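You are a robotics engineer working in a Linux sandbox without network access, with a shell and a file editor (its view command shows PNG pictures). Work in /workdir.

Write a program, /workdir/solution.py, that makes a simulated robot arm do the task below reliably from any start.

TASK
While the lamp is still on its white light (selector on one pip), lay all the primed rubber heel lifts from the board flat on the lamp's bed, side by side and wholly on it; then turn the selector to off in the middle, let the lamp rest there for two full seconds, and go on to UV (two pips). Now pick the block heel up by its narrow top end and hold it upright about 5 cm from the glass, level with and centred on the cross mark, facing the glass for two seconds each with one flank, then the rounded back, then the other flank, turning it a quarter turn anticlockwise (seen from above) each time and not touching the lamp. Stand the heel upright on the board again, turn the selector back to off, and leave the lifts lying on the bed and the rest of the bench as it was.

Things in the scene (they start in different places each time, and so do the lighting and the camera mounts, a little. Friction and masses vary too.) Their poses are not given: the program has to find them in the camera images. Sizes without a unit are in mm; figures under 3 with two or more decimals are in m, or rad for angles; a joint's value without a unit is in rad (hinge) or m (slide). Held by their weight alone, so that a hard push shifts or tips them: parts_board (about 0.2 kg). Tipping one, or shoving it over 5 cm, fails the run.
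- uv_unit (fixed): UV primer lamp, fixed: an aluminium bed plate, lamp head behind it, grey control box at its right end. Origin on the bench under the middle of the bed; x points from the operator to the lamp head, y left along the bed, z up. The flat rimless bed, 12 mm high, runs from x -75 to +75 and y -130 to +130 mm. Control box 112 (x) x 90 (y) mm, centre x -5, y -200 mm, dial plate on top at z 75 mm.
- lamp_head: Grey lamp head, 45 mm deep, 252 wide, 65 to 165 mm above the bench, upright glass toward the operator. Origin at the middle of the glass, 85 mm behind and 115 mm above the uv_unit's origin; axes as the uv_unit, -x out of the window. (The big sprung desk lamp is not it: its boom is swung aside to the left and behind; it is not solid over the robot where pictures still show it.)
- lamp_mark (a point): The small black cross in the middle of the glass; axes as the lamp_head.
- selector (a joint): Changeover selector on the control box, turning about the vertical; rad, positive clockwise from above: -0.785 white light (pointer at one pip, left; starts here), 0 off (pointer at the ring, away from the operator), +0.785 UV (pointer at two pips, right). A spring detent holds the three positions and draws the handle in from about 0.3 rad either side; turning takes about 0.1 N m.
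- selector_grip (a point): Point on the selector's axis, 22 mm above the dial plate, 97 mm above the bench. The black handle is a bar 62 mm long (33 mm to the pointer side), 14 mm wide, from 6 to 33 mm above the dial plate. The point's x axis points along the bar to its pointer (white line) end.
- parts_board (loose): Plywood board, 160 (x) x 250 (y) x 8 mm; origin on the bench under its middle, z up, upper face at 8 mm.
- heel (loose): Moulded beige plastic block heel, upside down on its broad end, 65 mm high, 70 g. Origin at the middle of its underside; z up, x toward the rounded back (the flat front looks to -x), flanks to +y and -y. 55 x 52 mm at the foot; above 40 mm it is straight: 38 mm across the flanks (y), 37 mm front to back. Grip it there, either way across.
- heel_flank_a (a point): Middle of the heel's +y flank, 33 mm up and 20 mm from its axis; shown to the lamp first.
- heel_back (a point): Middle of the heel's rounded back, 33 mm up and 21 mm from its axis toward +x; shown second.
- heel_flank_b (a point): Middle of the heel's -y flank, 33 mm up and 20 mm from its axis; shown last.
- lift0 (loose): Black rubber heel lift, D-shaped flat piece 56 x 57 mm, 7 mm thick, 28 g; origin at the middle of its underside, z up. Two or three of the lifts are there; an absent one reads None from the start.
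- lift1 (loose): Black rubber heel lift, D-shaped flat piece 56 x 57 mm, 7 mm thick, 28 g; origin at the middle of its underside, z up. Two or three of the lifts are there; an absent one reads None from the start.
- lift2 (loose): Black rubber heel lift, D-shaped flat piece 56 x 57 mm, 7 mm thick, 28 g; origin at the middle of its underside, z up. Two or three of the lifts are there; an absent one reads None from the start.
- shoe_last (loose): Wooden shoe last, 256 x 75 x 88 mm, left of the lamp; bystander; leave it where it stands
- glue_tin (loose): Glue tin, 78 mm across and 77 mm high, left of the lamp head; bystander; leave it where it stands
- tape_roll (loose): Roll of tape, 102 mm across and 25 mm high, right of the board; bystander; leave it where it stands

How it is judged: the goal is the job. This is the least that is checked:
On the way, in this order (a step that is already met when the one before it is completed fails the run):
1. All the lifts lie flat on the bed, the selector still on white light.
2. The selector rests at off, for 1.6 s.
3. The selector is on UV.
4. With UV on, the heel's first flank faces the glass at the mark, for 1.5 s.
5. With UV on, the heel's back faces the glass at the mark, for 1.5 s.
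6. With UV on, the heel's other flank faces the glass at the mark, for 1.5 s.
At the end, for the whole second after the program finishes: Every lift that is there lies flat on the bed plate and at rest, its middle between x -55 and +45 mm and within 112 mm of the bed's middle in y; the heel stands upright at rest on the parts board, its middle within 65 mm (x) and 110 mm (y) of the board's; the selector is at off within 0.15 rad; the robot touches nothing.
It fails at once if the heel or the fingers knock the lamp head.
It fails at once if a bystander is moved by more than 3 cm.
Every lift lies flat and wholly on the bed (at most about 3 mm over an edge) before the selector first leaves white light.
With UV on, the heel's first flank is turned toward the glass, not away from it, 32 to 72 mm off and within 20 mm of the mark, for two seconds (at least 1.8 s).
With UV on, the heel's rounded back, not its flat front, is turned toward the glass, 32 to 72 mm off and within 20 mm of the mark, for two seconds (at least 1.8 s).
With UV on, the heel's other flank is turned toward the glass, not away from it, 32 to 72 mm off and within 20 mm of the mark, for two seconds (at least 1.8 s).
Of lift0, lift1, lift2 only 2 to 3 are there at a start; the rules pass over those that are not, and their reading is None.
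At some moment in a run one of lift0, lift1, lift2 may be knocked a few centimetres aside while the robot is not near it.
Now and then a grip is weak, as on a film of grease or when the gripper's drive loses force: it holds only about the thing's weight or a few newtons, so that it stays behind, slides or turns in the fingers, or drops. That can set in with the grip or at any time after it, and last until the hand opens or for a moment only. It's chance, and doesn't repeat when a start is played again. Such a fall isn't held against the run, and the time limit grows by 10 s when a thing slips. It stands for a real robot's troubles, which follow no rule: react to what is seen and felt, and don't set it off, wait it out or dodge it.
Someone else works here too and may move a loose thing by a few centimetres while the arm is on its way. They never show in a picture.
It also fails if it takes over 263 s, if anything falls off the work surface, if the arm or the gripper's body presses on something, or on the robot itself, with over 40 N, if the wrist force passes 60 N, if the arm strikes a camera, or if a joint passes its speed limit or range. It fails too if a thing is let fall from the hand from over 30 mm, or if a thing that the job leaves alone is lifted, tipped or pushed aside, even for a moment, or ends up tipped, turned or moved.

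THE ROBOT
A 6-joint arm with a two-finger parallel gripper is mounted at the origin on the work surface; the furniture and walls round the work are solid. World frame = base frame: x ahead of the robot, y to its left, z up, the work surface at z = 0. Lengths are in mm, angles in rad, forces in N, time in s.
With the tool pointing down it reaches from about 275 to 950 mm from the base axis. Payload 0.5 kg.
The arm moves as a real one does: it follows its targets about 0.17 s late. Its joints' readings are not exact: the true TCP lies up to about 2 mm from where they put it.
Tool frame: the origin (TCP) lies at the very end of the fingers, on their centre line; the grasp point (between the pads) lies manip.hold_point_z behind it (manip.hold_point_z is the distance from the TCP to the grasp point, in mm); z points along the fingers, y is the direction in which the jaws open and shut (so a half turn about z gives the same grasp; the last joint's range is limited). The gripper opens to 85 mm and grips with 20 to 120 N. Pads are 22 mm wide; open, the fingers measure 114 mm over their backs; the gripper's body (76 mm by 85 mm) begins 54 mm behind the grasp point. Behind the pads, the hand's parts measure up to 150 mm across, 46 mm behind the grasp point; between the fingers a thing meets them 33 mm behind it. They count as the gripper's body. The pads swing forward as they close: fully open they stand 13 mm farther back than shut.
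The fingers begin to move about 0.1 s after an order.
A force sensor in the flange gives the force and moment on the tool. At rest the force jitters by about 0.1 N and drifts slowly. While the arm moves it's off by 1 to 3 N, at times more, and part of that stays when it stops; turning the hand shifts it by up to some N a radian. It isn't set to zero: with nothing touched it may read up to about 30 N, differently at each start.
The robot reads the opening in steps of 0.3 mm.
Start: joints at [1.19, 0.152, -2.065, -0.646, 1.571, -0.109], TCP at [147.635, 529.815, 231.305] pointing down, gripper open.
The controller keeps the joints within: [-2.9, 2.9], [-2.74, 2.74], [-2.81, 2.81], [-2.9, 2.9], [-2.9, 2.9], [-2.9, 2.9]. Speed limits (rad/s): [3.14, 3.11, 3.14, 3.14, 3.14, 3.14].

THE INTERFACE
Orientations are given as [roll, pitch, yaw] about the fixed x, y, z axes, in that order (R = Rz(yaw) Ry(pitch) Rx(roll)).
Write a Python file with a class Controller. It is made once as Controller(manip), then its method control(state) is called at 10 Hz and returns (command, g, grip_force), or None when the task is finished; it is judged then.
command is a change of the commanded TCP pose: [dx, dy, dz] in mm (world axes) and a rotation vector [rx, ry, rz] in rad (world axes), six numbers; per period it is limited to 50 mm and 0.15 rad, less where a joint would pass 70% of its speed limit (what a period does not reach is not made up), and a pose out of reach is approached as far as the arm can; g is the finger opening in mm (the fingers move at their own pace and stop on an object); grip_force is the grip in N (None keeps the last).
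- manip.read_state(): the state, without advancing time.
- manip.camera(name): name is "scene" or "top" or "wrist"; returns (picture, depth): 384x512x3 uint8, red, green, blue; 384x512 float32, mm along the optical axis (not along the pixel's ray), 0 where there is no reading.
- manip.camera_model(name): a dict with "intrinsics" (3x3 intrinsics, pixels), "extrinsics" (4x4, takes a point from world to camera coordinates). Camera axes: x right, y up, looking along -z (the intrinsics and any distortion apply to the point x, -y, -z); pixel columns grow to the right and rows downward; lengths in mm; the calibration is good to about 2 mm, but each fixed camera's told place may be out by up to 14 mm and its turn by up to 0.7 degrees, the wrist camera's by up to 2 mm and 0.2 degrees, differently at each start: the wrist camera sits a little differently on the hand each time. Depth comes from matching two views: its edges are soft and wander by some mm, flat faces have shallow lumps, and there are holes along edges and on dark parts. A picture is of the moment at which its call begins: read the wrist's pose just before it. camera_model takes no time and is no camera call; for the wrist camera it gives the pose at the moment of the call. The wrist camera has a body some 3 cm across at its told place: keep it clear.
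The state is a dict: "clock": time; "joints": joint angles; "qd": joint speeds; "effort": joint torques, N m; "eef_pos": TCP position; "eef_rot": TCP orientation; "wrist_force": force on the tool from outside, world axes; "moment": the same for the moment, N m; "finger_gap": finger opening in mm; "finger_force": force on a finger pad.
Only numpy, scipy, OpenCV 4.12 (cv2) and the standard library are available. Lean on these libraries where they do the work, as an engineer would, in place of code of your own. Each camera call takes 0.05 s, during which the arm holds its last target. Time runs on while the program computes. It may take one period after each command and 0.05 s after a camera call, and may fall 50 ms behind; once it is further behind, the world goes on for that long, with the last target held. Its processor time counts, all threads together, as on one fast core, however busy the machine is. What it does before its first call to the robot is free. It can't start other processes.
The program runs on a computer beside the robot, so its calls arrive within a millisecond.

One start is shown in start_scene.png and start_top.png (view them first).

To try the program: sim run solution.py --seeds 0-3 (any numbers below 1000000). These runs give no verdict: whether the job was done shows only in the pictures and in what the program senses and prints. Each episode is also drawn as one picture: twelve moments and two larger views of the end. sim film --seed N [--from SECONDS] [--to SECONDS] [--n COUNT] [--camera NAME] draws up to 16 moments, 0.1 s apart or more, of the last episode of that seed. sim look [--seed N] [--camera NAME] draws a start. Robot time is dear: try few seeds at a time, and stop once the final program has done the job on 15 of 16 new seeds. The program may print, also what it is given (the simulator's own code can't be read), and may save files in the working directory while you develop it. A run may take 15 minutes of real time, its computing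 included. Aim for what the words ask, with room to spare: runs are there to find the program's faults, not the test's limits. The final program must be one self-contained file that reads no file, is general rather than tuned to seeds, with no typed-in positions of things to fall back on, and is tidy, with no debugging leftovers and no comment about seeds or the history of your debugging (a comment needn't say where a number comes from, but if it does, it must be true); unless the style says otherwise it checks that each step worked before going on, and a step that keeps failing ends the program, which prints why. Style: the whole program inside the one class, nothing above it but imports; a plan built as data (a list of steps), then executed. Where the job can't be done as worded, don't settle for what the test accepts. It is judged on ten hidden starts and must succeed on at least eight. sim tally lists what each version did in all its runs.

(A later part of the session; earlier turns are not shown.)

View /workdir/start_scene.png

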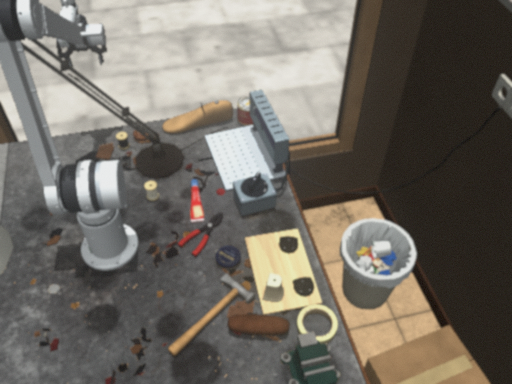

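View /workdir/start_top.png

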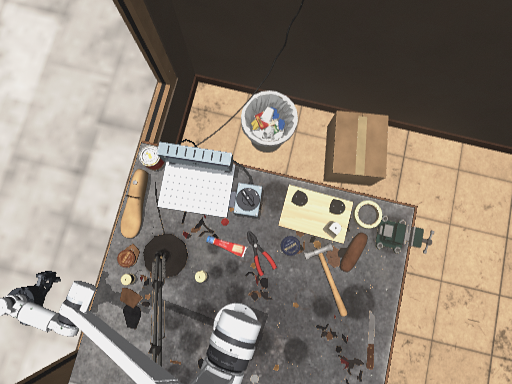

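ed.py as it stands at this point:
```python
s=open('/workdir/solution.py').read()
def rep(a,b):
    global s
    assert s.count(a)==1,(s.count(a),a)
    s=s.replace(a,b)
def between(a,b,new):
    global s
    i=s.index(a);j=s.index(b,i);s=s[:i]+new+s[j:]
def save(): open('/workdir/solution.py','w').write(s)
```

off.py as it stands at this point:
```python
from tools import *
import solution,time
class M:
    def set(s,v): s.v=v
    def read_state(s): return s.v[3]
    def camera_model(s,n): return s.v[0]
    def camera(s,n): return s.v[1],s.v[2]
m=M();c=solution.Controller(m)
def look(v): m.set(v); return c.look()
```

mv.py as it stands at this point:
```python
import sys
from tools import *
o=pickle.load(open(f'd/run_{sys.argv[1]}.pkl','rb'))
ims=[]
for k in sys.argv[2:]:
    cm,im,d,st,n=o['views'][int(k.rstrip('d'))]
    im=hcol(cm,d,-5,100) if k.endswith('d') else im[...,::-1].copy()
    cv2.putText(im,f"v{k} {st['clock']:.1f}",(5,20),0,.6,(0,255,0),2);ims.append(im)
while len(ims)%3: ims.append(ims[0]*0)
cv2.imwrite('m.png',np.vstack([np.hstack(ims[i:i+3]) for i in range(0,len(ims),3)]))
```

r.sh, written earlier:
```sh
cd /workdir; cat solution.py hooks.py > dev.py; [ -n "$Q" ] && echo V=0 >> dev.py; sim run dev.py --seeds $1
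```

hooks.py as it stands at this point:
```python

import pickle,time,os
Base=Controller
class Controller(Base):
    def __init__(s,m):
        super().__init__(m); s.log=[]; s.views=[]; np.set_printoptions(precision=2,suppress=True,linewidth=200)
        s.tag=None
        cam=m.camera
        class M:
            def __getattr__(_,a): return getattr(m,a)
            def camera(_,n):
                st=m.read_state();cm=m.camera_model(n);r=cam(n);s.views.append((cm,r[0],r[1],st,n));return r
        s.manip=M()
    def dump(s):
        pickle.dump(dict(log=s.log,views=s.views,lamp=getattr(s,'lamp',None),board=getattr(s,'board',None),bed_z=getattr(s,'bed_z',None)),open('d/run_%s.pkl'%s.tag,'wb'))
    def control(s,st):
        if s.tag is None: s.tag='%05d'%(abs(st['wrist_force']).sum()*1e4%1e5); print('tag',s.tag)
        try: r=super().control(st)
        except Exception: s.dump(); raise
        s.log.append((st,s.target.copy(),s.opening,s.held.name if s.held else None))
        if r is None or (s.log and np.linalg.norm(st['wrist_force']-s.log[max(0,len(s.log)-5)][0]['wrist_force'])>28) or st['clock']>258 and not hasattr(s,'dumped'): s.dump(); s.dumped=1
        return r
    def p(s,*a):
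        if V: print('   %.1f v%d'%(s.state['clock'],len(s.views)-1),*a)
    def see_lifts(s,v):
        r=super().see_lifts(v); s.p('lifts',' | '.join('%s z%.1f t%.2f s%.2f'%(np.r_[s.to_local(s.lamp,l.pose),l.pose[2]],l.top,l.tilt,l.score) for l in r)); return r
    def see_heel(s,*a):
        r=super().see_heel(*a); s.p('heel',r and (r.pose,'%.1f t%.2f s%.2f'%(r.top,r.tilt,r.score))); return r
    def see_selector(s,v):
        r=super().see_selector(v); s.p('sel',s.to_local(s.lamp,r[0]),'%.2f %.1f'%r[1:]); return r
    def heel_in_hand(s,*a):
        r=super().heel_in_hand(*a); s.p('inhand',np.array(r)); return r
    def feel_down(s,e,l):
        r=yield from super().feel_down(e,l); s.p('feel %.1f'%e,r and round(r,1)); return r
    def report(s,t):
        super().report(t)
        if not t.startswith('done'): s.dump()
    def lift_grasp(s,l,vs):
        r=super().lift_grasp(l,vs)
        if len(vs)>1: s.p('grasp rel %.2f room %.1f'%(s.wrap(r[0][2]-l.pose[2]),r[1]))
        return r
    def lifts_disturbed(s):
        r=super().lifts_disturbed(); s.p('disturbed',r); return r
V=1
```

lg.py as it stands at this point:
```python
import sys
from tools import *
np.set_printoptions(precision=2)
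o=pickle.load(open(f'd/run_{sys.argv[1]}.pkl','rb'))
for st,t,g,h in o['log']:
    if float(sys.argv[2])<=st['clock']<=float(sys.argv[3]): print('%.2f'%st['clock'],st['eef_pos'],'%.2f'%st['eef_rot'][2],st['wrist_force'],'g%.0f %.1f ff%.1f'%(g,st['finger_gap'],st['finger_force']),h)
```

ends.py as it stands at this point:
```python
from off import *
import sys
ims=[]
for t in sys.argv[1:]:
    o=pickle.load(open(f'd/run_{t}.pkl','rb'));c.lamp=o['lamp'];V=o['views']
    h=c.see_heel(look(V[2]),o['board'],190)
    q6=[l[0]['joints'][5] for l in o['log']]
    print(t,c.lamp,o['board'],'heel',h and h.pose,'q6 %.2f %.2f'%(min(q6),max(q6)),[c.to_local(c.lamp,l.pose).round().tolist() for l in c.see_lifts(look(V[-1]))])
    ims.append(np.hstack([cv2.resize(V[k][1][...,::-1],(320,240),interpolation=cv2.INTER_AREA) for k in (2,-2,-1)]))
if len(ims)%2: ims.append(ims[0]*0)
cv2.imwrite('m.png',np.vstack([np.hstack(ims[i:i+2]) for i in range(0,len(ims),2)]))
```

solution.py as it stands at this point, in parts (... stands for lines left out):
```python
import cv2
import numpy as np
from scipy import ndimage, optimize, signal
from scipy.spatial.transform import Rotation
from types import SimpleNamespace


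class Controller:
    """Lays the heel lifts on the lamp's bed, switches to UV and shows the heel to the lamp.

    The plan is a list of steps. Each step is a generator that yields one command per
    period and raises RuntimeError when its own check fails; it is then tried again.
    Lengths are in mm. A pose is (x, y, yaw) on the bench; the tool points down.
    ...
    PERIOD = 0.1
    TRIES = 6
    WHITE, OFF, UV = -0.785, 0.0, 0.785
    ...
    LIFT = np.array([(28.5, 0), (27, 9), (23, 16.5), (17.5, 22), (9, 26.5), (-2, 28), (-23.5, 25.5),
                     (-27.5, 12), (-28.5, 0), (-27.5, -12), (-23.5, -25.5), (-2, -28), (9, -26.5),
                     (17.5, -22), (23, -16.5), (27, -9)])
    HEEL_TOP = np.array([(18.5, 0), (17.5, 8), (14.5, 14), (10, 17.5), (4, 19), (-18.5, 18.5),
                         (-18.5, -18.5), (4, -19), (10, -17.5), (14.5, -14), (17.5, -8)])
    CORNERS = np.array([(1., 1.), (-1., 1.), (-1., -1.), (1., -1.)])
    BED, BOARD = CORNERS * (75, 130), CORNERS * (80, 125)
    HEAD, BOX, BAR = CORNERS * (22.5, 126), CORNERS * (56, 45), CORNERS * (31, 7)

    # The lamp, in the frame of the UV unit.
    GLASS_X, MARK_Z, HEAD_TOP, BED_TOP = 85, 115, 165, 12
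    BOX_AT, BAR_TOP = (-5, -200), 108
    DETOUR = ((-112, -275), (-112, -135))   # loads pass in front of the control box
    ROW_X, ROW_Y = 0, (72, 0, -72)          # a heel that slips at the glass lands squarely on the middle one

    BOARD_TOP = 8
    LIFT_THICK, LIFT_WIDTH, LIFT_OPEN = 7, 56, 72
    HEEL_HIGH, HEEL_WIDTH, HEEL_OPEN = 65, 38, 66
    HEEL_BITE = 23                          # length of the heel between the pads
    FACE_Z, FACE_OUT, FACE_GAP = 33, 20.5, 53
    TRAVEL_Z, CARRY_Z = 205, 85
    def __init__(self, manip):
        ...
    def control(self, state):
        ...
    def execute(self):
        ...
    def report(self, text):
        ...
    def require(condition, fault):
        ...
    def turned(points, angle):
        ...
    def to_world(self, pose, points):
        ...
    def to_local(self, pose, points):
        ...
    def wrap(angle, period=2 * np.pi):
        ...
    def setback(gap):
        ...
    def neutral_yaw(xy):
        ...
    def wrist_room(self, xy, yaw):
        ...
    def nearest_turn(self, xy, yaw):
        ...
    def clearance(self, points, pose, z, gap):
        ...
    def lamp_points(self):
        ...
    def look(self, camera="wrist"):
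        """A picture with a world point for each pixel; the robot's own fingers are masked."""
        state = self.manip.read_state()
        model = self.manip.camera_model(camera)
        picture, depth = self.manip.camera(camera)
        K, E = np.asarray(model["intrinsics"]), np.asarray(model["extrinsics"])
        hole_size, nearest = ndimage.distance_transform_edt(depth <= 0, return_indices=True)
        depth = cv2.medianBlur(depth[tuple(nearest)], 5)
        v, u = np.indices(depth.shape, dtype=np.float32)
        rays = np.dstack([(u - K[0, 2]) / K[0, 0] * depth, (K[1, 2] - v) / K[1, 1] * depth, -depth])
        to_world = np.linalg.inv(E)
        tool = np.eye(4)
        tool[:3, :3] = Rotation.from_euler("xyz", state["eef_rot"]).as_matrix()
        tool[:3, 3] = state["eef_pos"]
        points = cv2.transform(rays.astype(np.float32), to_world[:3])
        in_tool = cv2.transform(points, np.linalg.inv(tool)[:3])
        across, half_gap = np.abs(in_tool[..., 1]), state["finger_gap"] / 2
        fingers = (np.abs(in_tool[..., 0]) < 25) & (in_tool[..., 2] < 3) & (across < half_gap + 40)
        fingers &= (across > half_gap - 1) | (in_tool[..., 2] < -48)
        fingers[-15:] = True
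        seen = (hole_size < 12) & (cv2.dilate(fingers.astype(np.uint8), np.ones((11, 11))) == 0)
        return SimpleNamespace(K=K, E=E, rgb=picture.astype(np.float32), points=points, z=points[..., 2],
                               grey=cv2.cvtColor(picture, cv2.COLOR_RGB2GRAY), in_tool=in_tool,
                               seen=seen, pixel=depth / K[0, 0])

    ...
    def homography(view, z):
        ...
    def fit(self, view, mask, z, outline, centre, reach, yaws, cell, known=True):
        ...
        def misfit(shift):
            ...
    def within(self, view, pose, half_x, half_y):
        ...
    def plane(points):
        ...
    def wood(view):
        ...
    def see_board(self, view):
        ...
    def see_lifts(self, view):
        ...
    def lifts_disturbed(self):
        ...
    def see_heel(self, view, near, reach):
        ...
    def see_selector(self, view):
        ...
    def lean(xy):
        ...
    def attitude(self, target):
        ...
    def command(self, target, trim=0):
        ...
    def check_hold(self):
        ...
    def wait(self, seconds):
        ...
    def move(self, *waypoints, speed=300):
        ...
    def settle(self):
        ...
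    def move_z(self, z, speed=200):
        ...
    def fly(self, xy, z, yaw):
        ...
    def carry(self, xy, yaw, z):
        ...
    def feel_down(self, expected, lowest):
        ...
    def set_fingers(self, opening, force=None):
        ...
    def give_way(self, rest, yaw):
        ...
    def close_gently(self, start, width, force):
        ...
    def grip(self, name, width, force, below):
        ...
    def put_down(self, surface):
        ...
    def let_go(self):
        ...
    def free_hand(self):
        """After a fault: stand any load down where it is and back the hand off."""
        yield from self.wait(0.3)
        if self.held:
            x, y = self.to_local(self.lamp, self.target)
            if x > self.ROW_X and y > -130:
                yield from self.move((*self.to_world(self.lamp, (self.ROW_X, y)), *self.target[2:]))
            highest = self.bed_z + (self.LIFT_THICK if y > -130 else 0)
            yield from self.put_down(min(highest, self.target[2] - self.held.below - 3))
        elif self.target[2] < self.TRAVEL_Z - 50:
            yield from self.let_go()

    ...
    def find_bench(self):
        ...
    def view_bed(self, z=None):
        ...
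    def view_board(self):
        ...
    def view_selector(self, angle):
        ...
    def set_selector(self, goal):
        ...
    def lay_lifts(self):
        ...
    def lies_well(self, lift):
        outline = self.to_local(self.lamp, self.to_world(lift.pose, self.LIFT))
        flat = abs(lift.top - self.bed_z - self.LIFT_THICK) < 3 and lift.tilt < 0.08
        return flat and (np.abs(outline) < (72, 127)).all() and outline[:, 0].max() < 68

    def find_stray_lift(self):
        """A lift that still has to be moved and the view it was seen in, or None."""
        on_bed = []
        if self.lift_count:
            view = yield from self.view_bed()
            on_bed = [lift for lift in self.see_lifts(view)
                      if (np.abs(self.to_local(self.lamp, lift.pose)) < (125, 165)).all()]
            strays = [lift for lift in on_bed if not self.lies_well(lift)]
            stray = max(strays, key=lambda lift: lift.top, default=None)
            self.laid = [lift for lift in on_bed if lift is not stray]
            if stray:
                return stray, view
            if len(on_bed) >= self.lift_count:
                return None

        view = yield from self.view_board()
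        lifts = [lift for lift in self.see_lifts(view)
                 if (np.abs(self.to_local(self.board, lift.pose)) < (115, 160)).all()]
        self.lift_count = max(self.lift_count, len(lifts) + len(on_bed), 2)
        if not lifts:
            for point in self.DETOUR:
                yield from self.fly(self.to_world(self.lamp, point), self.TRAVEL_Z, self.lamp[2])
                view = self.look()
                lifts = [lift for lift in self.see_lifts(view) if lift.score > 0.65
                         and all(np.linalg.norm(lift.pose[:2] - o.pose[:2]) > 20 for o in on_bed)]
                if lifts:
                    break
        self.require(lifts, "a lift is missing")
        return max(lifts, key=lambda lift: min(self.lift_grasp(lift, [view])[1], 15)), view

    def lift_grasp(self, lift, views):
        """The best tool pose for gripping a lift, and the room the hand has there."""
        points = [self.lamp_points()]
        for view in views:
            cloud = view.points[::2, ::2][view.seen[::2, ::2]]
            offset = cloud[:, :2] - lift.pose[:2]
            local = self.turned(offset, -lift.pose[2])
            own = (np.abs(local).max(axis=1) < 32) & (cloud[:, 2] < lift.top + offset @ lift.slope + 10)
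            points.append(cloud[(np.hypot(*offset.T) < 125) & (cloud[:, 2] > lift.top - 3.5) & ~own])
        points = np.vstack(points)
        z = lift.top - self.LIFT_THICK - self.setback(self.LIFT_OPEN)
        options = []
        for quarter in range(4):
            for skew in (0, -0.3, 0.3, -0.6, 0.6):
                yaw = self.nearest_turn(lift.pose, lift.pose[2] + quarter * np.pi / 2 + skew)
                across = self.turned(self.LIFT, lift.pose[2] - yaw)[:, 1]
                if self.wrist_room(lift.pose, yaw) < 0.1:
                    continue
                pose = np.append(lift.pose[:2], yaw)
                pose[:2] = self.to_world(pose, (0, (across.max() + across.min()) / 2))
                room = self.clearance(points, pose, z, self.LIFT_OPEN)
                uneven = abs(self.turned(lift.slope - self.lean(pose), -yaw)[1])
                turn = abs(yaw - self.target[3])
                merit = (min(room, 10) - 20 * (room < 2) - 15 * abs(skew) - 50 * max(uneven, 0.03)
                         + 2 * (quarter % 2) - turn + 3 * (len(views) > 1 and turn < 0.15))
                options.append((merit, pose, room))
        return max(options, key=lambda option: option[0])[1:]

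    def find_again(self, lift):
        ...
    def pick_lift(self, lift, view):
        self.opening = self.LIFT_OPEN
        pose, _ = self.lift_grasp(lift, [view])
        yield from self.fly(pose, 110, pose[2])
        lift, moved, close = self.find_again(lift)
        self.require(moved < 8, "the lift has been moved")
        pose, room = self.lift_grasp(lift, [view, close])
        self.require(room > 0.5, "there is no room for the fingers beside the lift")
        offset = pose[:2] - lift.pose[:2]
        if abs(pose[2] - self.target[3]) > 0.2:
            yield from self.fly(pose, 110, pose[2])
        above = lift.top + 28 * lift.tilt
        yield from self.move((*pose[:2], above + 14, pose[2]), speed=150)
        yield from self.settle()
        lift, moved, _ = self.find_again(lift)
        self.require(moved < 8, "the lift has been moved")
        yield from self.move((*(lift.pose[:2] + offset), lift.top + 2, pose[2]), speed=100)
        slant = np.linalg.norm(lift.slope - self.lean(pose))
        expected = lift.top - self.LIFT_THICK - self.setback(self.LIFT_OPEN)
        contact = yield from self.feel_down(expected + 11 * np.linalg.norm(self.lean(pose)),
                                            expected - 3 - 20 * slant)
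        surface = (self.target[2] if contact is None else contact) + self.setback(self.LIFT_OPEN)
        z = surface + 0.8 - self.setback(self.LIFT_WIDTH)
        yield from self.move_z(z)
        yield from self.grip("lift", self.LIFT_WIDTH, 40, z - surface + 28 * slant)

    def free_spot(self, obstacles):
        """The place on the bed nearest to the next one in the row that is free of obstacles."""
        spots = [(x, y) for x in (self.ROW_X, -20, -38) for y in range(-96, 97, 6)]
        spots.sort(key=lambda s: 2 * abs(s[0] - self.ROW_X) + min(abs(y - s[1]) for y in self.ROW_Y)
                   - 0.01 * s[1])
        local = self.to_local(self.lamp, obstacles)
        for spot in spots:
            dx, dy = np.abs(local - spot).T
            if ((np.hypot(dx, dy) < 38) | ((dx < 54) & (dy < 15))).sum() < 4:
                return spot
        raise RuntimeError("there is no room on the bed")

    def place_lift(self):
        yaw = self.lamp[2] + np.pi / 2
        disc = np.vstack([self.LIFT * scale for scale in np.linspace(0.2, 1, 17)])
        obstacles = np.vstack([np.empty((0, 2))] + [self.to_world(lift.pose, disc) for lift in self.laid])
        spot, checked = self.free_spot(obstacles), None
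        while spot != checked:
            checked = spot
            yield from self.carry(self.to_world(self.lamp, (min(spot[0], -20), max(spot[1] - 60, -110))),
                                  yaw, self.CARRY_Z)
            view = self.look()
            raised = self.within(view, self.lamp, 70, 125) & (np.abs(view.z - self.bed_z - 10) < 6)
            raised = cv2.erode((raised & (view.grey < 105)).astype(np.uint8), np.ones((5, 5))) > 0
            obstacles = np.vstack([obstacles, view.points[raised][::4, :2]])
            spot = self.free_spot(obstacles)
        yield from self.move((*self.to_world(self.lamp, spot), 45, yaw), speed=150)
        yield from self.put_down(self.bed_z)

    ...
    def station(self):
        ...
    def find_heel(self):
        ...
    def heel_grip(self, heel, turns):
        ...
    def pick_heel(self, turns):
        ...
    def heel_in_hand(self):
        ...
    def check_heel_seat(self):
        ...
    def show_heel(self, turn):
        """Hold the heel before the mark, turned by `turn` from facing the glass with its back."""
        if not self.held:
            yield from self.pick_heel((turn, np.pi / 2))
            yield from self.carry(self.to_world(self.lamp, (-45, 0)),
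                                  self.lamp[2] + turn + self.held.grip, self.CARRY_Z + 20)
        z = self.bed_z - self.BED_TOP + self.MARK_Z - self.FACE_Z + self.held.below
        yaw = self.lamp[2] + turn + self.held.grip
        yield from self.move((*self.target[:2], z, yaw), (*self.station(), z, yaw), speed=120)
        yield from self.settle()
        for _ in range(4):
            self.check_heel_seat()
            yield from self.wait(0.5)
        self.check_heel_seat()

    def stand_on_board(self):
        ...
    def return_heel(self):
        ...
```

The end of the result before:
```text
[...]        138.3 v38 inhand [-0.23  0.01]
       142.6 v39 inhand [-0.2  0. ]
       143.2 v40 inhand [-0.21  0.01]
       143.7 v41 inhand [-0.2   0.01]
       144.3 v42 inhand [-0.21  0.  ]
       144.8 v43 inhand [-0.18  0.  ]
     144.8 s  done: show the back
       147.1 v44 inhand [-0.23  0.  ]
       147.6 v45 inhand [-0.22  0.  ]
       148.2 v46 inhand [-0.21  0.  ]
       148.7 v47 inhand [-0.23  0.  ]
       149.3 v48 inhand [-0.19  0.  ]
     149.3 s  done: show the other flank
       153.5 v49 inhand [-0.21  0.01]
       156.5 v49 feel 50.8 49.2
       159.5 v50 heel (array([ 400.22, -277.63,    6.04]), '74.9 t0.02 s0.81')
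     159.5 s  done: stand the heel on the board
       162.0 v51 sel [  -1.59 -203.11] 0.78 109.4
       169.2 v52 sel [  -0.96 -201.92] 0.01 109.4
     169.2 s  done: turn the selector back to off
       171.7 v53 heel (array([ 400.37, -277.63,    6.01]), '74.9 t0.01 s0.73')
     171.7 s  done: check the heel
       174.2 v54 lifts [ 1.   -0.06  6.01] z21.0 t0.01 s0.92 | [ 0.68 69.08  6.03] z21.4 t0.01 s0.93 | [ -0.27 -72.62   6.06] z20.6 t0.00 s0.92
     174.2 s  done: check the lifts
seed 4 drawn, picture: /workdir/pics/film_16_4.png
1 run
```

```bash
cd /workdir; rm d/run_*; python3 - <<'E'
h=open('hooks.py').read()
h=h.replace("(cm,r[0],r[1],st,n)","(cm,cv2.imencode('.jpg',r[0],[1,97])[1],(np.clip(r[1],0,2000)*30).astype('u2'),st,n)")
open('hooks.py','w').write(h)
t=open('tools.py').read()+'''
def load(tag):
    o=pickle.load(open(f'd/run_{tag}.pkl','rb'))
    o['views']=[(cm,cv2.imdecode(i,1),d.astype('f4')/30,st,n) for cm,i,d,st,n in o['views']]
    return o
'''
open('tools.py','w').write(t)
E
sed -i "s/pickle.load(open(f'd\/run_{sys.argv\[1\]}.pkl','rb'))/load(sys.argv[1])/; s/pickle.load(open(f'd\/run_{t}.pkl','rb'))/load(t)/" mv.py lg.py ends.py; sim film --seed 4 --from 123 --to 128.5 --n 12 --camera wrist
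```

View /workdir/pics/part_3_4.png

```text
picture: /workdir/pics/part_3_4.png
```

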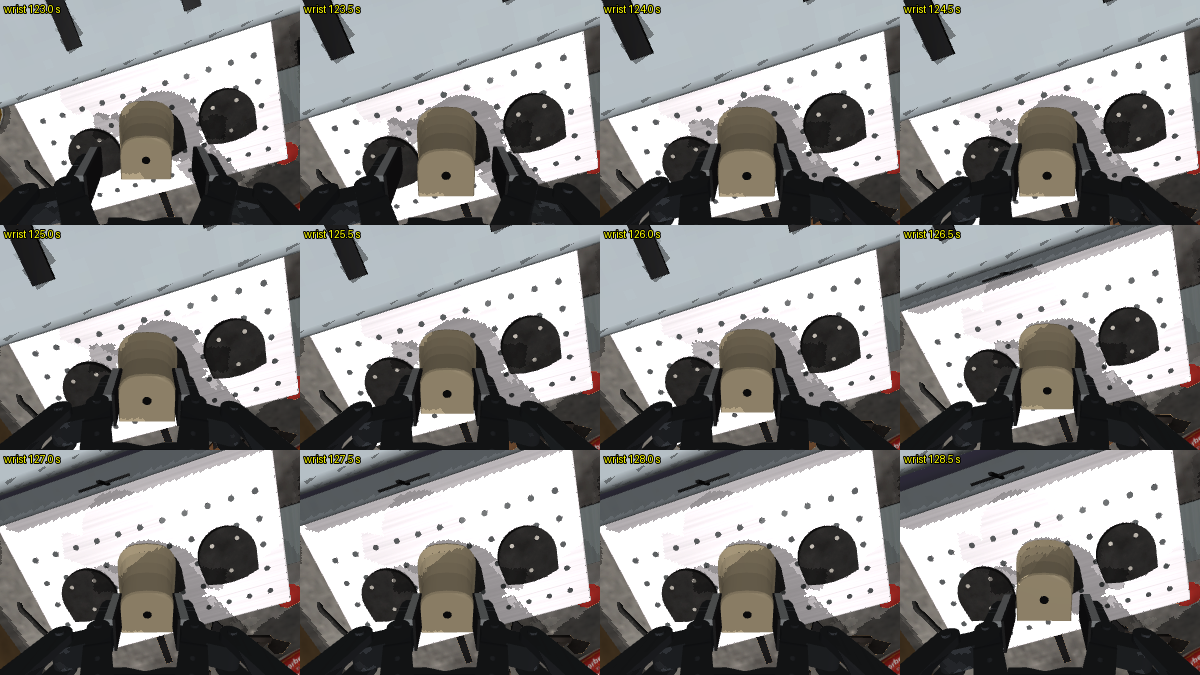

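```bash
cd /workdir; python3 - <<'E'
from ed import *
rep("            if x > self.ROW_X and y > -130:\n","            if x > self.ROW_X and y > -130 and self.target[2] - self.held.below > self.bed_z + 35:\n")
rep('''        for _ in range(4):
            self.check_heel_seat()
            yield from self.wait(0.5)
        self.check_heel_seat()
''','''        until = self.state["clock"] + 2.2
        while self.state["clock"] < until:
            yield from self.wait(0.2)
            self.check_heel_seat()
''')
save()
h=open('hooks.py').read()
h=h.replace("r=super().heel_in_hand(*a); s.p('inhand',np.array(r)); return r","r=super().heel_in_hand(*a)\n        if abs(r[0])>1.5 or r[1]>.04: print('   inhand',s.state['clock'],np.array(r))\n        elif s.state['eef_pos'][2]>110 and len(s.views)>1 and np.linalg.norm(s.views[-2][3]['joints']-s.state['joints'])<.01: s.views.pop()\n        return r")
open('hooks.py','w').write(h)
E
Q=1 bash r.sh 10-15 | grep -v -e "done: [^c]" -e drawn
```

```text
seed 10: ran (150.77 s, 0.57 s of it while the program computed)
  peaks (forces smoothed over 0.04 s; joint_speed as a share of its limit): {'wrist_N': 17.12, 'joint_speed': 0.54}; upsets: ['lift1 knocked at 17.7 s']
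  printed:
    tag 41363
     146.9 s  done: check the heel
     149.3 s  done: check the lifts
seed 11: ran (124.97 s, 1.12 s of it while the program computed)
  peaks (forces smoothed over 0.04 s; joint_speed as a share of its limit): {'wrist_N': 27.16, 'joint_speed': 0.53}; upsets: ['lift1 knocked at 22.5 s']
  printed:
    tag 47904
     120.9 s  done: check the heel
     123.4 s  done: check the lifts
seed 12: ran (99.09 s, 1.64 s of it while the program computed)
  peaks (forces smoothed over 0.04 s; joint_speed as a share of its limit): {'wrist_N': 15.63, 'joint_speed': 0.34}; upsets: ['lift0 knocked at 16.7 s']
  printed:
    tag 60926
      58.2 s  lay the lifts on the bed: a lift is missing
      66.0 s  lay the lifts on the bed: a lift is missing
      73.8 s  lay the lifts on the bed: a lift is missing
      81.8 s  lay the lifts on the bed: a lift is missing
      89.7 s  lay the lifts on the bed: a lift is missing
      97.6 s  lay the lifts on the bed: a lift is missing
      97.6 s  stopped, could not lay the lifts on the bed: a lift is missing
seed 13: ran (56.98 s, 1.23 s of it while the program computed)
  peaks (forces smoothed over 0.04 s; joint_speed as a share of its limit): {'wrist_N': 1.09, 'joint_speed': 0.26}; upsets: ['lift0 knocked at 48.2 s']
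  printed:
    tag 48532
       8.2 s  lay the lifts on the bed: there is no room for the fingers beside the lift
      17.7 s  lay the lifts on the bed: there is no room for the fingers beside the lift
      27.2 s  lay the lifts on the bed: there is no room for the fingers beside the lift
      36.7 s  lay the lifts on the bed: there is no room for the fingers beside the lift
      46.2 s  lay the lifts on the bed: there is no room for the fingers beside the lift
      55.6 s  lay the lifts on the bed: there is no room for the fingers beside the lift
      55.6 s  stopped, could not lay the lifts on the bed: there is no room for the fingers beside the lift
seed 14: ran (149.51 s, 0.71 s of it while the program computed)
  peaks (forces smoothed over 0.04 s; joint_speed as a share of its limit): {'wrist_N': 27.66, 'joint_speed': 0.53}; upsets: ['lift2 knocked at 48.9 s']
  printed:
    tag 09595
     145.7 s  done: check the heel
     148.2 s  done: check the lifts
seed 15: ran (55.33 s, 1.18 s of it while the program computed)
  peaks (forces smoothed over 0.04 s; joint_speed as a share of its limit): {'wrist_N': 1.07, 'joint_speed': 0.24}; upsets: ['lift2 knocked at 32.9 s']
  printed:
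    tag 67845
       8.0 s  lay the lifts on the bed: there is no room for the fingers beside the lift
      17.2 s  lay the lifts on the bed: there is no room for the fingers beside the lift
      26.4 s  lay the lifts on the bed: there is no room for the fingers beside the lift
      35.6 s  lay the lifts on the bed: there is no room for the fingers beside the lift
      44.8 s  lay the lifts on the bed: there is no room for the fingers beside the lift
      53.9 s  lay the lifts on the bed: there is no room for the fingers beside the lift
      53.9 s  stopped, could not lay the lifts on the bed: there is no room for the fingers beside the lift
6 run
```

```bash
cd /workdir; python3 - <<'E'
from off import *
ims=[]
for t,ks in (('48532',[2,3]),('67845',[2,3]),('60926',[-5,-4])):
    o=load(t);c.lamp=o['lamp'];c.target=np.array([0,0,0,-.3])
    for k in ks:
        V=o['views'][k];v=look(V);L=c.see_lifts(v);print(t,k,V[3]['finger_gap'],[(l.pose,round(l.top,1),round(float(l.score),2),c.lift_grasp(l,[v])) for l in L])
        im=cv2.applyColorMap(np.clip(v.z/100*255,0,255).astype('u1'),cv2.COLORMAP_TURBO);im[~v.seen]=0;ims.append(np.hstack([V[1][...,::-1],im]))
cv2.imwrite('m.png',np.vstack([np.hstack(ims[i:i+2]) for i in (0,2,4)]))
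E
```

View /workdir/m.png

```text
48532 2 85.143 [(array([ 409.912, -374.858,    4.46 ]), np.float64(16.9), 0.93, (array([ 409.912, -374.858,   -0.253]), np.float64(9.909204452827375))), (array([ 338.344, -337.27 ,    4.03 ]), np.float64(16.3), 0.94, (array([ 338.344, -337.27 ,   -0.682]), np.float64(21.7721777580316)))]
48532 3 72.114 [(array([ 408.868, -375.463,    4.453]), np.float64(17.4), 0.92, (array([ 408.868, -375.463,   -0.259]), np.float64(9.51270245755002))), (array([ 337.439, -338.26 ,    4.017]), np.float64(17.0), 0.93, (array([ 337.439, -338.26 ,   -0.696]), np.float64(0.0)))]
67845 2 85.143 [(array([ 469.064, -240.698,    4.348]), np.float64(17.3), 0.92, (array([ 469.064, -240.698,   -0.364]), np.float64(28.76088588006868))), (array([ 438.285, -355.216,    4.276]), np.float64(16.7), 0.91, (array([ 438.285, -355.216,   -0.436]), np.float64(9.307498241075358))), (array([ 359.684, -336.956,    4.665]), np.float64(16.5), 0.92, (array([ 359.492, -336.215,   -2.889]), np.float64(2.2943856824496223)))]
67845 3 72.114 [(array([ 438.246, -355.188,    4.267]), np.float64(16.7), 0.94, (array([ 438.246, -355.188,   -0.446]), np.float64(13.089837281660673))), (array([ 469.057, -240.617,    4.334]), np.float64(17.4), 0.92, (array([ 469.057, -240.617,   -0.379]), np.float64(0.0))), (array([ 359.735, -337.397,    3.025]), np.float64(16.6), 0.72, (array([ 359.735, -337.397,   -0.116]), np.float64(43.33063850136189)))]
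60926 -5 66.054 [(array([469.238, 136.762,   5.996]), np.float64(22.7), 0.71, (array([469.238, 136.762,  -1.858]), np.float64(11.53314461988316)))]
60926 -4 66.054 [(array([488.34 , 206.836,   6.02 ]), np.float64(22.7), 0.92, (array([488.34 , 206.836,  -1.834]), np.float64(12.439366298244494))), (array([468.126, 138.487,   6.007]), np.float64(22.0), 0.94, (array([468.126, 138.487,  -1.847]), np.float64(13.102922057821658)))]
```

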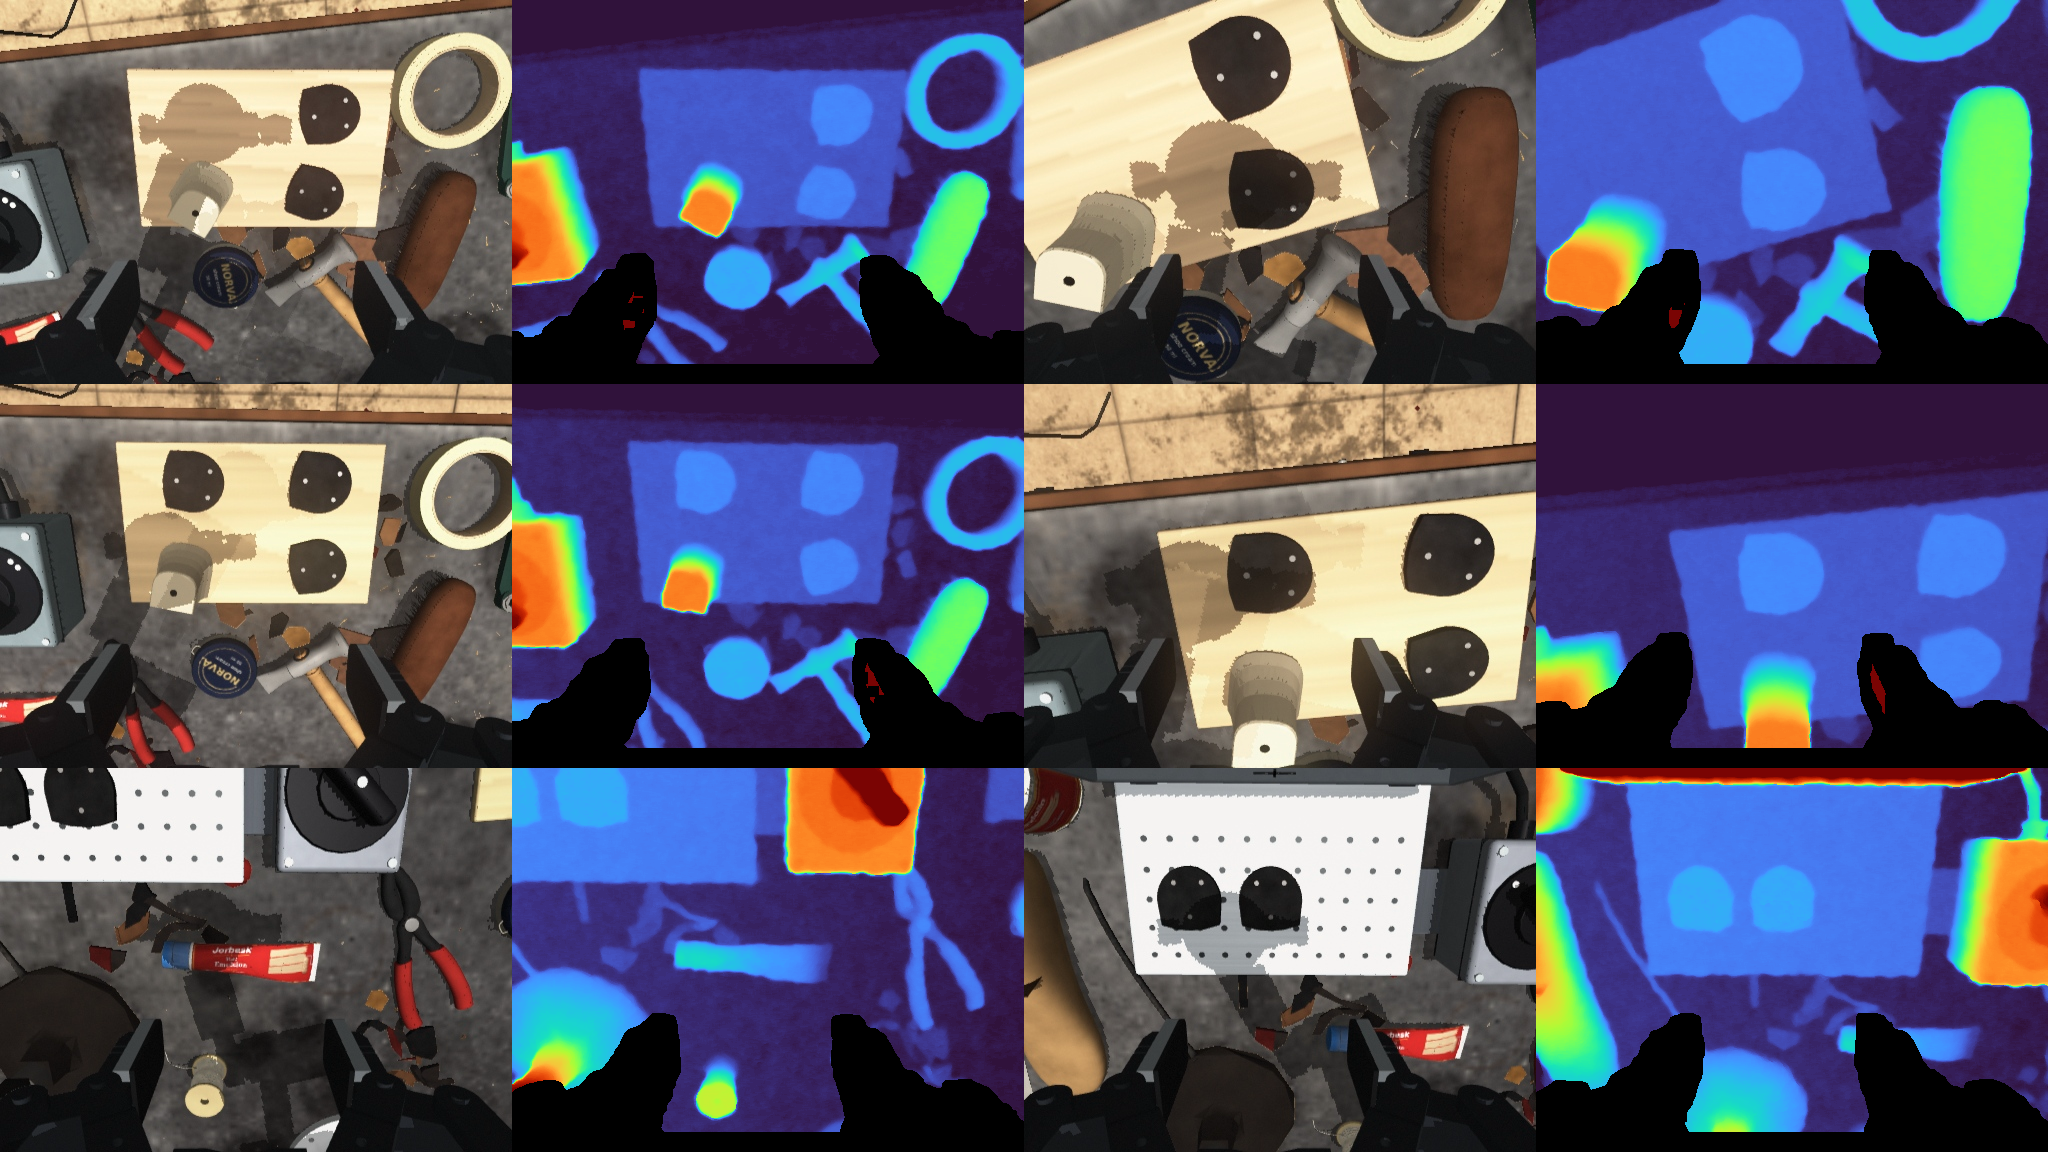

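```bash
cd /workdir; python3 - <<'E'
from off import *
o=load('60926');c.lamp=o['lamp']
for k in range(2,15):
    V=o['views'][k];L=c.see_lifts(look(V));print(k,V[3]['clock'],[(c.to_local(c.lamp,l.pose).round(),round(l.top,1),round(float(l.score),2)) for l in L])
E
python3 mv.py 60926 2 2d 7 7d 12 12d
```

View /workdir/m.png

```text
2 5.7583 [(array([ 120., -519.]), np.float64(18.1), 0.93), (array([ 107., -381.]), np.float64(18.8), 0.93), (array([  23., -381.]), np.float64(18.2), 0.92)]
3 8.1583 [(array([ 119., -519.]), np.float64(17.5), 0.93), (array([ 106., -381.]), np.float64(18.2), 0.94), (array([  23., -381.]), np.float64(17.9), 0.93)]
4 9.9083 [(array([ 106., -381.]), np.float64(18.2), 0.93)]
5 19.9583 []
6 28.2083 [(array([ 0., 71.]), np.float64(22.6), 0.93)]
7 30.4583 [(array([  23., -381.]), np.float64(18.2), 0.92)]
8 32.8 [(array([  22., -381.]), np.float64(18.0), 0.93)]
9 34.55 [(array([  22., -382.]), np.float64(18.0), 0.92)]
10 44.0 []
11 52.05 [(array([ 0., 71.]), np.float64(22.7), 0.93), (array([-0.,  0.]), np.float64(22.1), 0.93)]
12 54.6 []
13 56.55 []
14 58.2 [(array([ 1., -2.]), np.float64(22.7), 0.71)]
```

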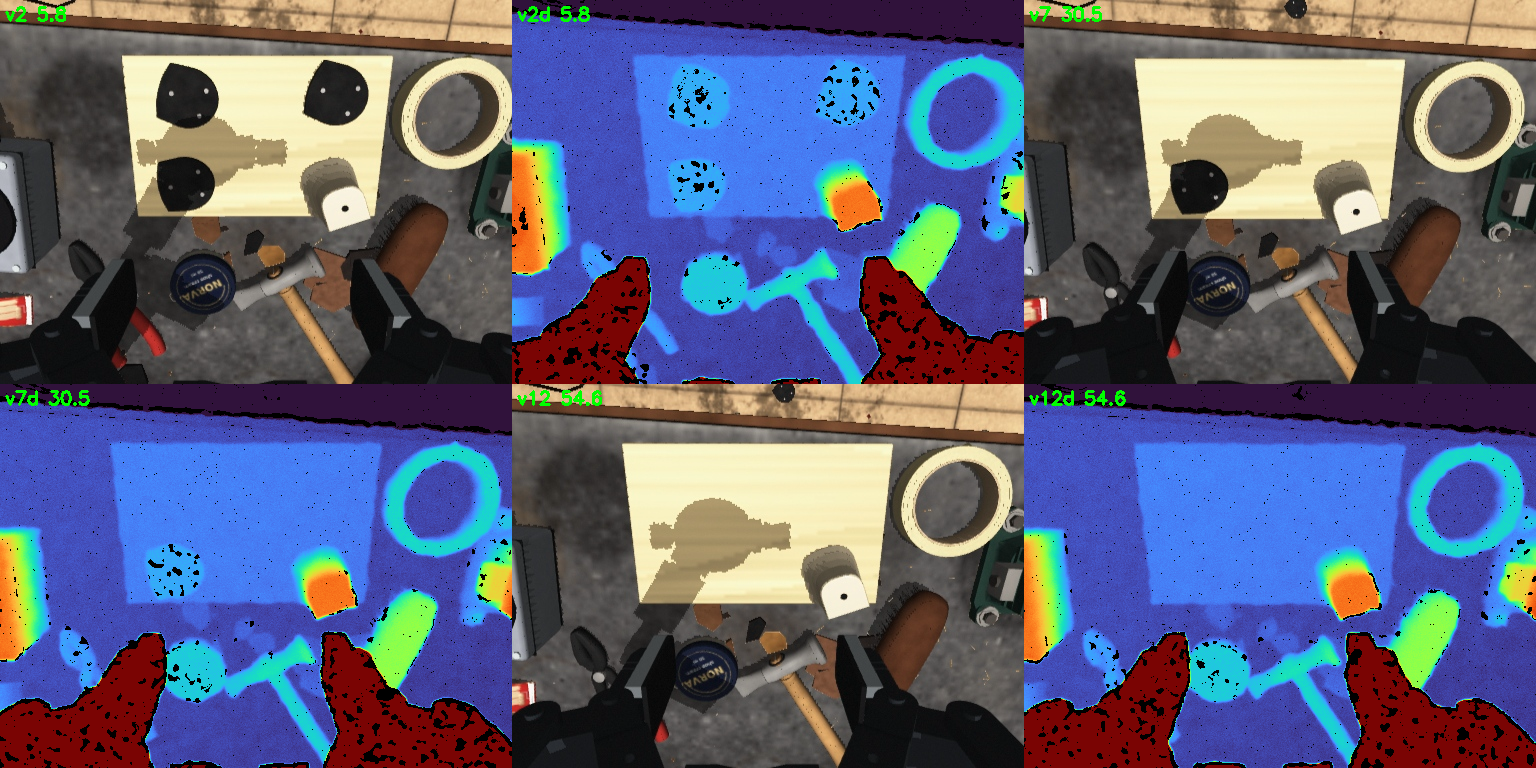

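```bash
cd /workdir; sim film --seed 12 --from 16.3 --to 18.5 --n 12 --camera scene; python3 lg.py 60926 15.5 17.5
```

View /workdir/pics/part_4_12.png

```text
picture: /workdir/pics/part_4_12.png
15.56 [ 464.57 -257.92   33.14] -0.53 [ 4.95 12.76 -3.35] g0 53.6 ff41.8 lift
15.66 [ 464.88 -258.12   44.54] -0.53 [ 4.86 12.1  -1.98] g0 53.6 ff41.8 lift
15.76 [ 464.76 -258.05   55.58] -0.53 [ 4.54 12.64 -3.54] g0 53.6 ff41.8 lift
15.86 [ 464.32 -257.73   65.67] -0.53 [ 4.25 12.5  -3.06] g0 53.6 ff41.8 lift
15.96 [ 463.73 -257.3    73.72] -0.53 [ 4.8  12.64 -1.91] g0 53.6 ff41.8 lift
16.06 [ 463.11 -256.88   79.03] -0.53 [ 4.96 12.42 -2.57] g0 53.6 ff41.8 lift
16.16 [ 462.94 -256.73   81.88] -0.53 [ 5.1  12.47 -2.71] g0 53.6 ff41.8 lift
16.26 [ 463.22 -256.96   83.7 ] -0.52 [ 5.08 12.89 -3.01] g0 53.6 ff41.8 lift
16.36 [ 461.39 -255.66   85.13] -0.51 [ 5.85 12.39 -2.65] g0 53.6 ff41.8 lift
16.46 [ 453.4  -249.93   84.91] -0.48 [ 5.7  12.59 -3.54] g0 53.6 ff41.8 lift
16.56 [ 442.05 -240.74   84.58] -0.43 [ 5.79 13.31 -1.92] g0 53.6 ff41.8 lift
16.66 [ 428.91 -228.94   84.67] -0.38 [ 5.88 12.9  -2.59] g0 53.6 ff41.8 lift
16.76 [ 414.62 -215.88   84.75] -0.31 [ 4.48 12.03 -2.19] g0 53.6 ff41.8 lift
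16.86 [ 400.04 -202.52   84.79] -0.25 [ 4.21 12.18 -1.61] g0 53.6 ff41.7 lift
16.96 [ 385.4  -189.16   84.8 ] -0.18 [ 4.72 12.75 -2.42] g0 53.6 ff41.7 lift
17.06 [ 370.74 -175.76   84.8 ] -0.12 [ 4.36 11.18 -2.04] g0 53.6 ff41.8 lift
17.16 [ 356.07 -162.36   84.8 ] -0.06 [ 3.99 11.74 -3.47] g0 53.6 ff41.8 lift
17.26 [ 341.43 -148.96   84.81] 0.01 [ 4.38 11.86 -3.04] g0 53.6 ff41.8 lift
17.36 [ 326.81 -135.5    84.79] 0.07 [ 3.89 11.8  -3.29] g0 53.6 ff41.8 lift
17.46 [ 313.19 -121.67   84.75] 0.14 [ 2.57 11.7  -2.27] g0 53.6 ff41.8 lift
```

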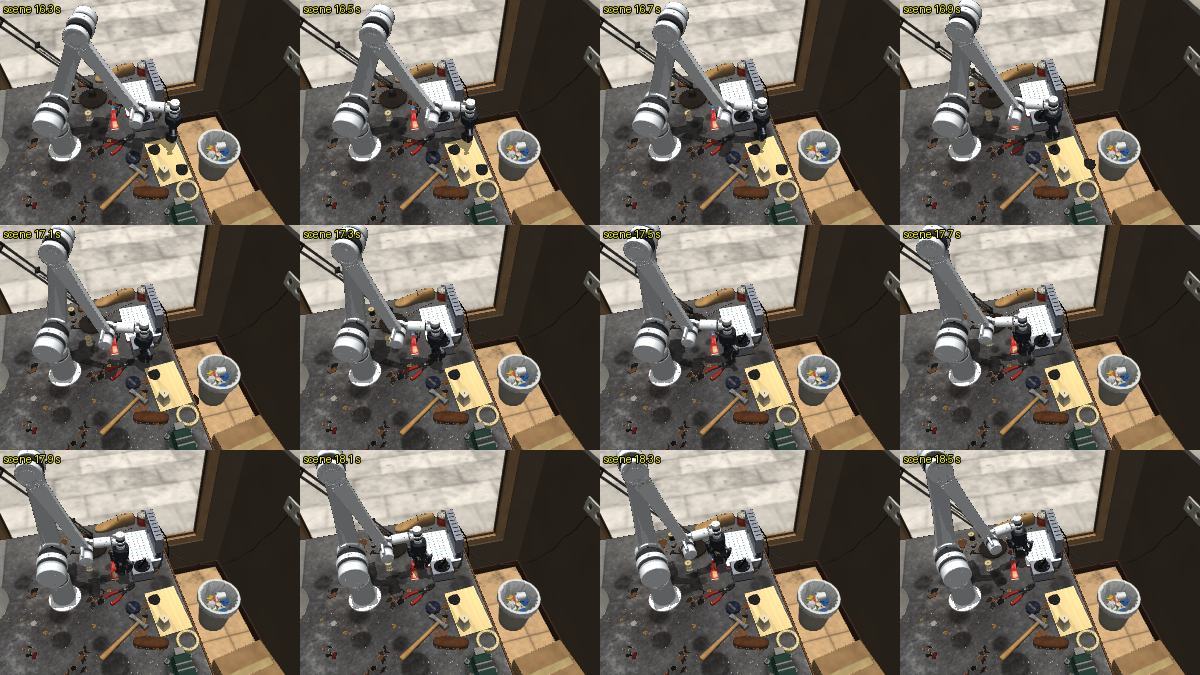

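```bash
cd /workdir; python3 - <<'E'
from ed import *
rep("(across > half_gap - 1)","(across > half_gap - 7)")
rep("        fingers[-15:] = True\n","        fingers[-15:] = True\n        fingers = ndimage.binary_fill_holes(fingers)\n")
rep("    ROW_X, ROW_Y = 0, (72, 0, -72)          # a heel that slips at the glass lands squarely on the middle one\n",
"    ROW = ((-7, 72), (0, 0), (-7, -72))     # a heel that slips at the glass lands on the middle lift\n")
rep('''        spots = [(x, y) for x in (self.ROW_X, -20, -38) for y in range(-96, 97, 6)]
        spots.sort(key=lambda s: 2 * abs(s[0] - self.ROW_X) + min(abs(y - s[1]) for y in self.ROW_Y)
                   - 0.01 * s[1])
''','''        spots = [(x, y) for x in (0, -7, -22, -38) for y in range(96, -97, -6)]
        spots.sort(key=lambda spot: (np.abs(np.subtract(self.ROW, spot)) @ (2, 1)).min())
''')
rep("if x > self.ROW_X and y","if x > 0 and y");rep("(self.ROW_X, y)","(0, y)")
rep('''        return flat and (np.abs(outline) < (72, 127)).all() and outline[:, 0].max() < 68''','''        return flat and (np.abs(outline) < (73, 128)).all() and self.to_local(self.lamp, lift.pose)[0] < 42''')
rep('''        return max(lifts, key=lambda lift: min(self.lift_grasp(lift, [view])[1], 15)), view
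''','''        lifts.sort(key=lambda lift: -self.to_local(self.board, lift.pose)[0])    # nearest the bench's edge first
        return next((lift for lift in lifts if self.lift_grasp(lift, [view])[1] > 5), lifts[0]), view
''')
between("        for quarter in range(4):","        return max(options, key=lambda option",'''        for quarter, skew, shift in product(range(4), (0, -0.3, 0.3, -0.6, 0.6), (0, -9, 9)):
            yaw = self.nearest_turn(lift.pose, lift.pose[2] + quarter * np.pi / 2 + skew)
            if self.wrist_room(lift.pose, yaw) < 0.1:
                continue
            across = self.turned(self.LIFT, lift.pose[2] - yaw)[:, 1]
            middle = self.turned((shift, (across.max() + across.min()) / 2), yaw)
            pose = np.append(lift.pose[:2] + middle, yaw)
            room = self.clearance(points, pose, z, self.LIFT_OPEN)
            uneven = abs(self.turned(lift.slope - self.lean(pose), -yaw)[1])
            turn = abs(yaw - self.target[3])
            merit = (min(room, 10) - 20 * (room < 2) - 15 * abs(skew) - 0.7 * abs(shift) - 50 * max(uneven, 0.03)
                     + 2 * (quarter % 2) - turn + 3 * (len(views) > 1 and turn < 0.15))
            options.append((merit, pose, room))
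''')
rep("import cv2\nimport numpy","from itertools import product\nfrom types import SimpleNamespace\n\nimport cv2\nimport numpy")
rep("Rotation\nfrom types import SimpleNamespace\n","Rotation\n")
rep("z - surface + 28 * slant)\n","z - surface + 28 * slant)\n        self.held.offset = self.turned(offset, -pose[2])\n")
rep('''        yield from self.move((*self.to_world(self.lamp, spot), 45, yaw), speed=150)''','''        place = self.to_world(self.lamp, spot) + self.turned(self.held.offset, yaw)
        yield from self.move((*place, 45, yaw), speed=150)''')
rep("            cloud = view.points[::2, ::2][view.seen[::2, ::2]]","            cloud = view.points[::3, ::3][view.seen[::3, ::3]]")
save()
E
python3 - <<'E'
from off import *
import time
for f in sorted(glob.glob('d/run_*')):
    o=load(f[6:11]);c.lamp=o['lamp'];c.target=np.array([0,0,0,-.3])
    for k in (2,3):
        v=look(o['views'][k]);L=c.see_lifts(v);t=time.time();print(f,k,[(round(float(c.wrap(g[0][2]-l.pose[2])),2),round(float(g[1]))) for l in L for g in [c.lift_grasp(l,[v])]],round(time.time()-t,2))
E
Q=1 bash r.sh 12-13 | grep -v -e "done: [^c]" -e drawn;  Q=1 bash r.sh 15-19 | grep -v -e "done: [^c]" -e drawn
```

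```text
d/run_09595.pkl 2 [(1.57, 34), (1.57, 26), (1.57, 36)] 0.1
d/run_09595.pkl 3 [(1.57, 33), (1.57, 48)] 0.06
d/run_41363.pkl 2 [(1.57, 33), (1.57, 23), (1.57, 45)] 0.16
d/run_41363.pkl 3 [(1.57, 33), (1.57, 44)] 0.1
d/run_47904.pkl 2 [(1.57, 17), (1.57, 21)] 0.1
d/run_47904.pkl 3 [(1.57, 15), (1.57, 21)] 0.05
d/run_48532.pkl 2 [(1.57, 10), (1.57, 22)] 0.06
d/run_48532.pkl 3 [(1.57, 10), (1.57, 22)] 0.07
d/run_60926.pkl 2 [(1.57, 8), (1.57, 49), (1.57, 46)] 0.07
d/run_60926.pkl 3 [(1.57, 34), (1.57, 46), (1.57, 46)] 0.07
d/run_67845.pkl 2 [(1.57, 33), (1.57, 40), (1.57, 43)] 0.08
d/run_67845.pkl 3 [(1.57, 40), (1.57, 32), (-3.14, 44)] 0.07
seed 12: ran (190.34 s, 1.09 s of it while the program computed)
  peaks (forces smoothed over 0.04 s; joint_speed as a share of its limit): {'wrist_N': 21.13, 'joint_speed': 0.54}; upsets: ['lift0 knocked at 25.6 s']
  printed:
    tag 60926
       inhand 130.5833 [8.63 0.  ]
     130.6 s  show the first flank: the heel has slid 9 mm and leans 0.00 rad in the fingers
     186.4 s  done: check the heel
     188.8 s  done: check the lifts
seed 13: ran (124.94 s, 0.39 s of it while the program computed)
  peaks (forces smoothed over 0.04 s; joint_speed as a share of its limit): {'wrist_N': 27.26, 'joint_speed': 0.56}; upsets: ['lift0 knocked at 48.3 s']
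  printed:
    tag 48532
     121.1 s  done: check the heel
     123.6 s  done: check the lifts
2 run
seed 15: ran (146.52 s, 0.57 s of it while the program computed)
  peaks (forces smoothed over 0.04 s; joint_speed as a share of its limit): {'wrist_N': 29.73, 'joint_speed': 0.54}; upsets: ['lift2 knocked at 48.4 s']
  printed:
    tag 67845
     142.7 s  done: check the heel
     145.1 s  done: check the lifts
seed 16: ran (163.37 s, 1.12 s of it while the program computed)
  peaks (forces smoothed over 0.04 s; joint_speed as a share of its limit): {'wrist_N': 27.68, 'joint_speed': 0.56}
  printed:
    tag 05406
       inhand 104.4917 [8.7  0.01]
     104.5 s  show the first flank: the heel has slid 9 mm and leans 0.01 rad in the fingers
     159.5 s  done: check the heel
     161.9 s  done: check the lifts
seed 17: ran (125.44 s, 0.94 s of it while the program computed)
  peaks (forces smoothed over 0.04 s; joint_speed as a share of its limit): {'wrist_N': 25.69, 'joint_speed': 0.56}; upsets: ['lift2 knocked at 38.8 s']
  printed:
    tag 50999
     121.4 s  done: check the heel
     123.8 s  done: check the lifts
seed 18: ran (149.24 s, 1.54 s of it while the program computed)
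  peaks (forces smoothed over 0.04 s; joint_speed as a share of its limit): {'wrist_N': 16.02, 'joint_speed': 0.53}; upsets: ['lift1 knocked at 16.8 s']
  printed:
    tag 21385
     145.2 s  done: check the heel
     147.8 s  done: check the lifts
seed 19: ran (125.34 s, 1.29 s of it while the program computed)
  peaks (forces smoothed over 0.04 s; joint_speed as a share of its limit): {'wrist_N': 17.27, 'joint_speed': 0.56}; upsets: ['lift2 knocked at 24.4 s']
  printed:
    tag 06258
     121.3 s  done: check the heel
     123.8 s  done: check the lifts
5 run
```

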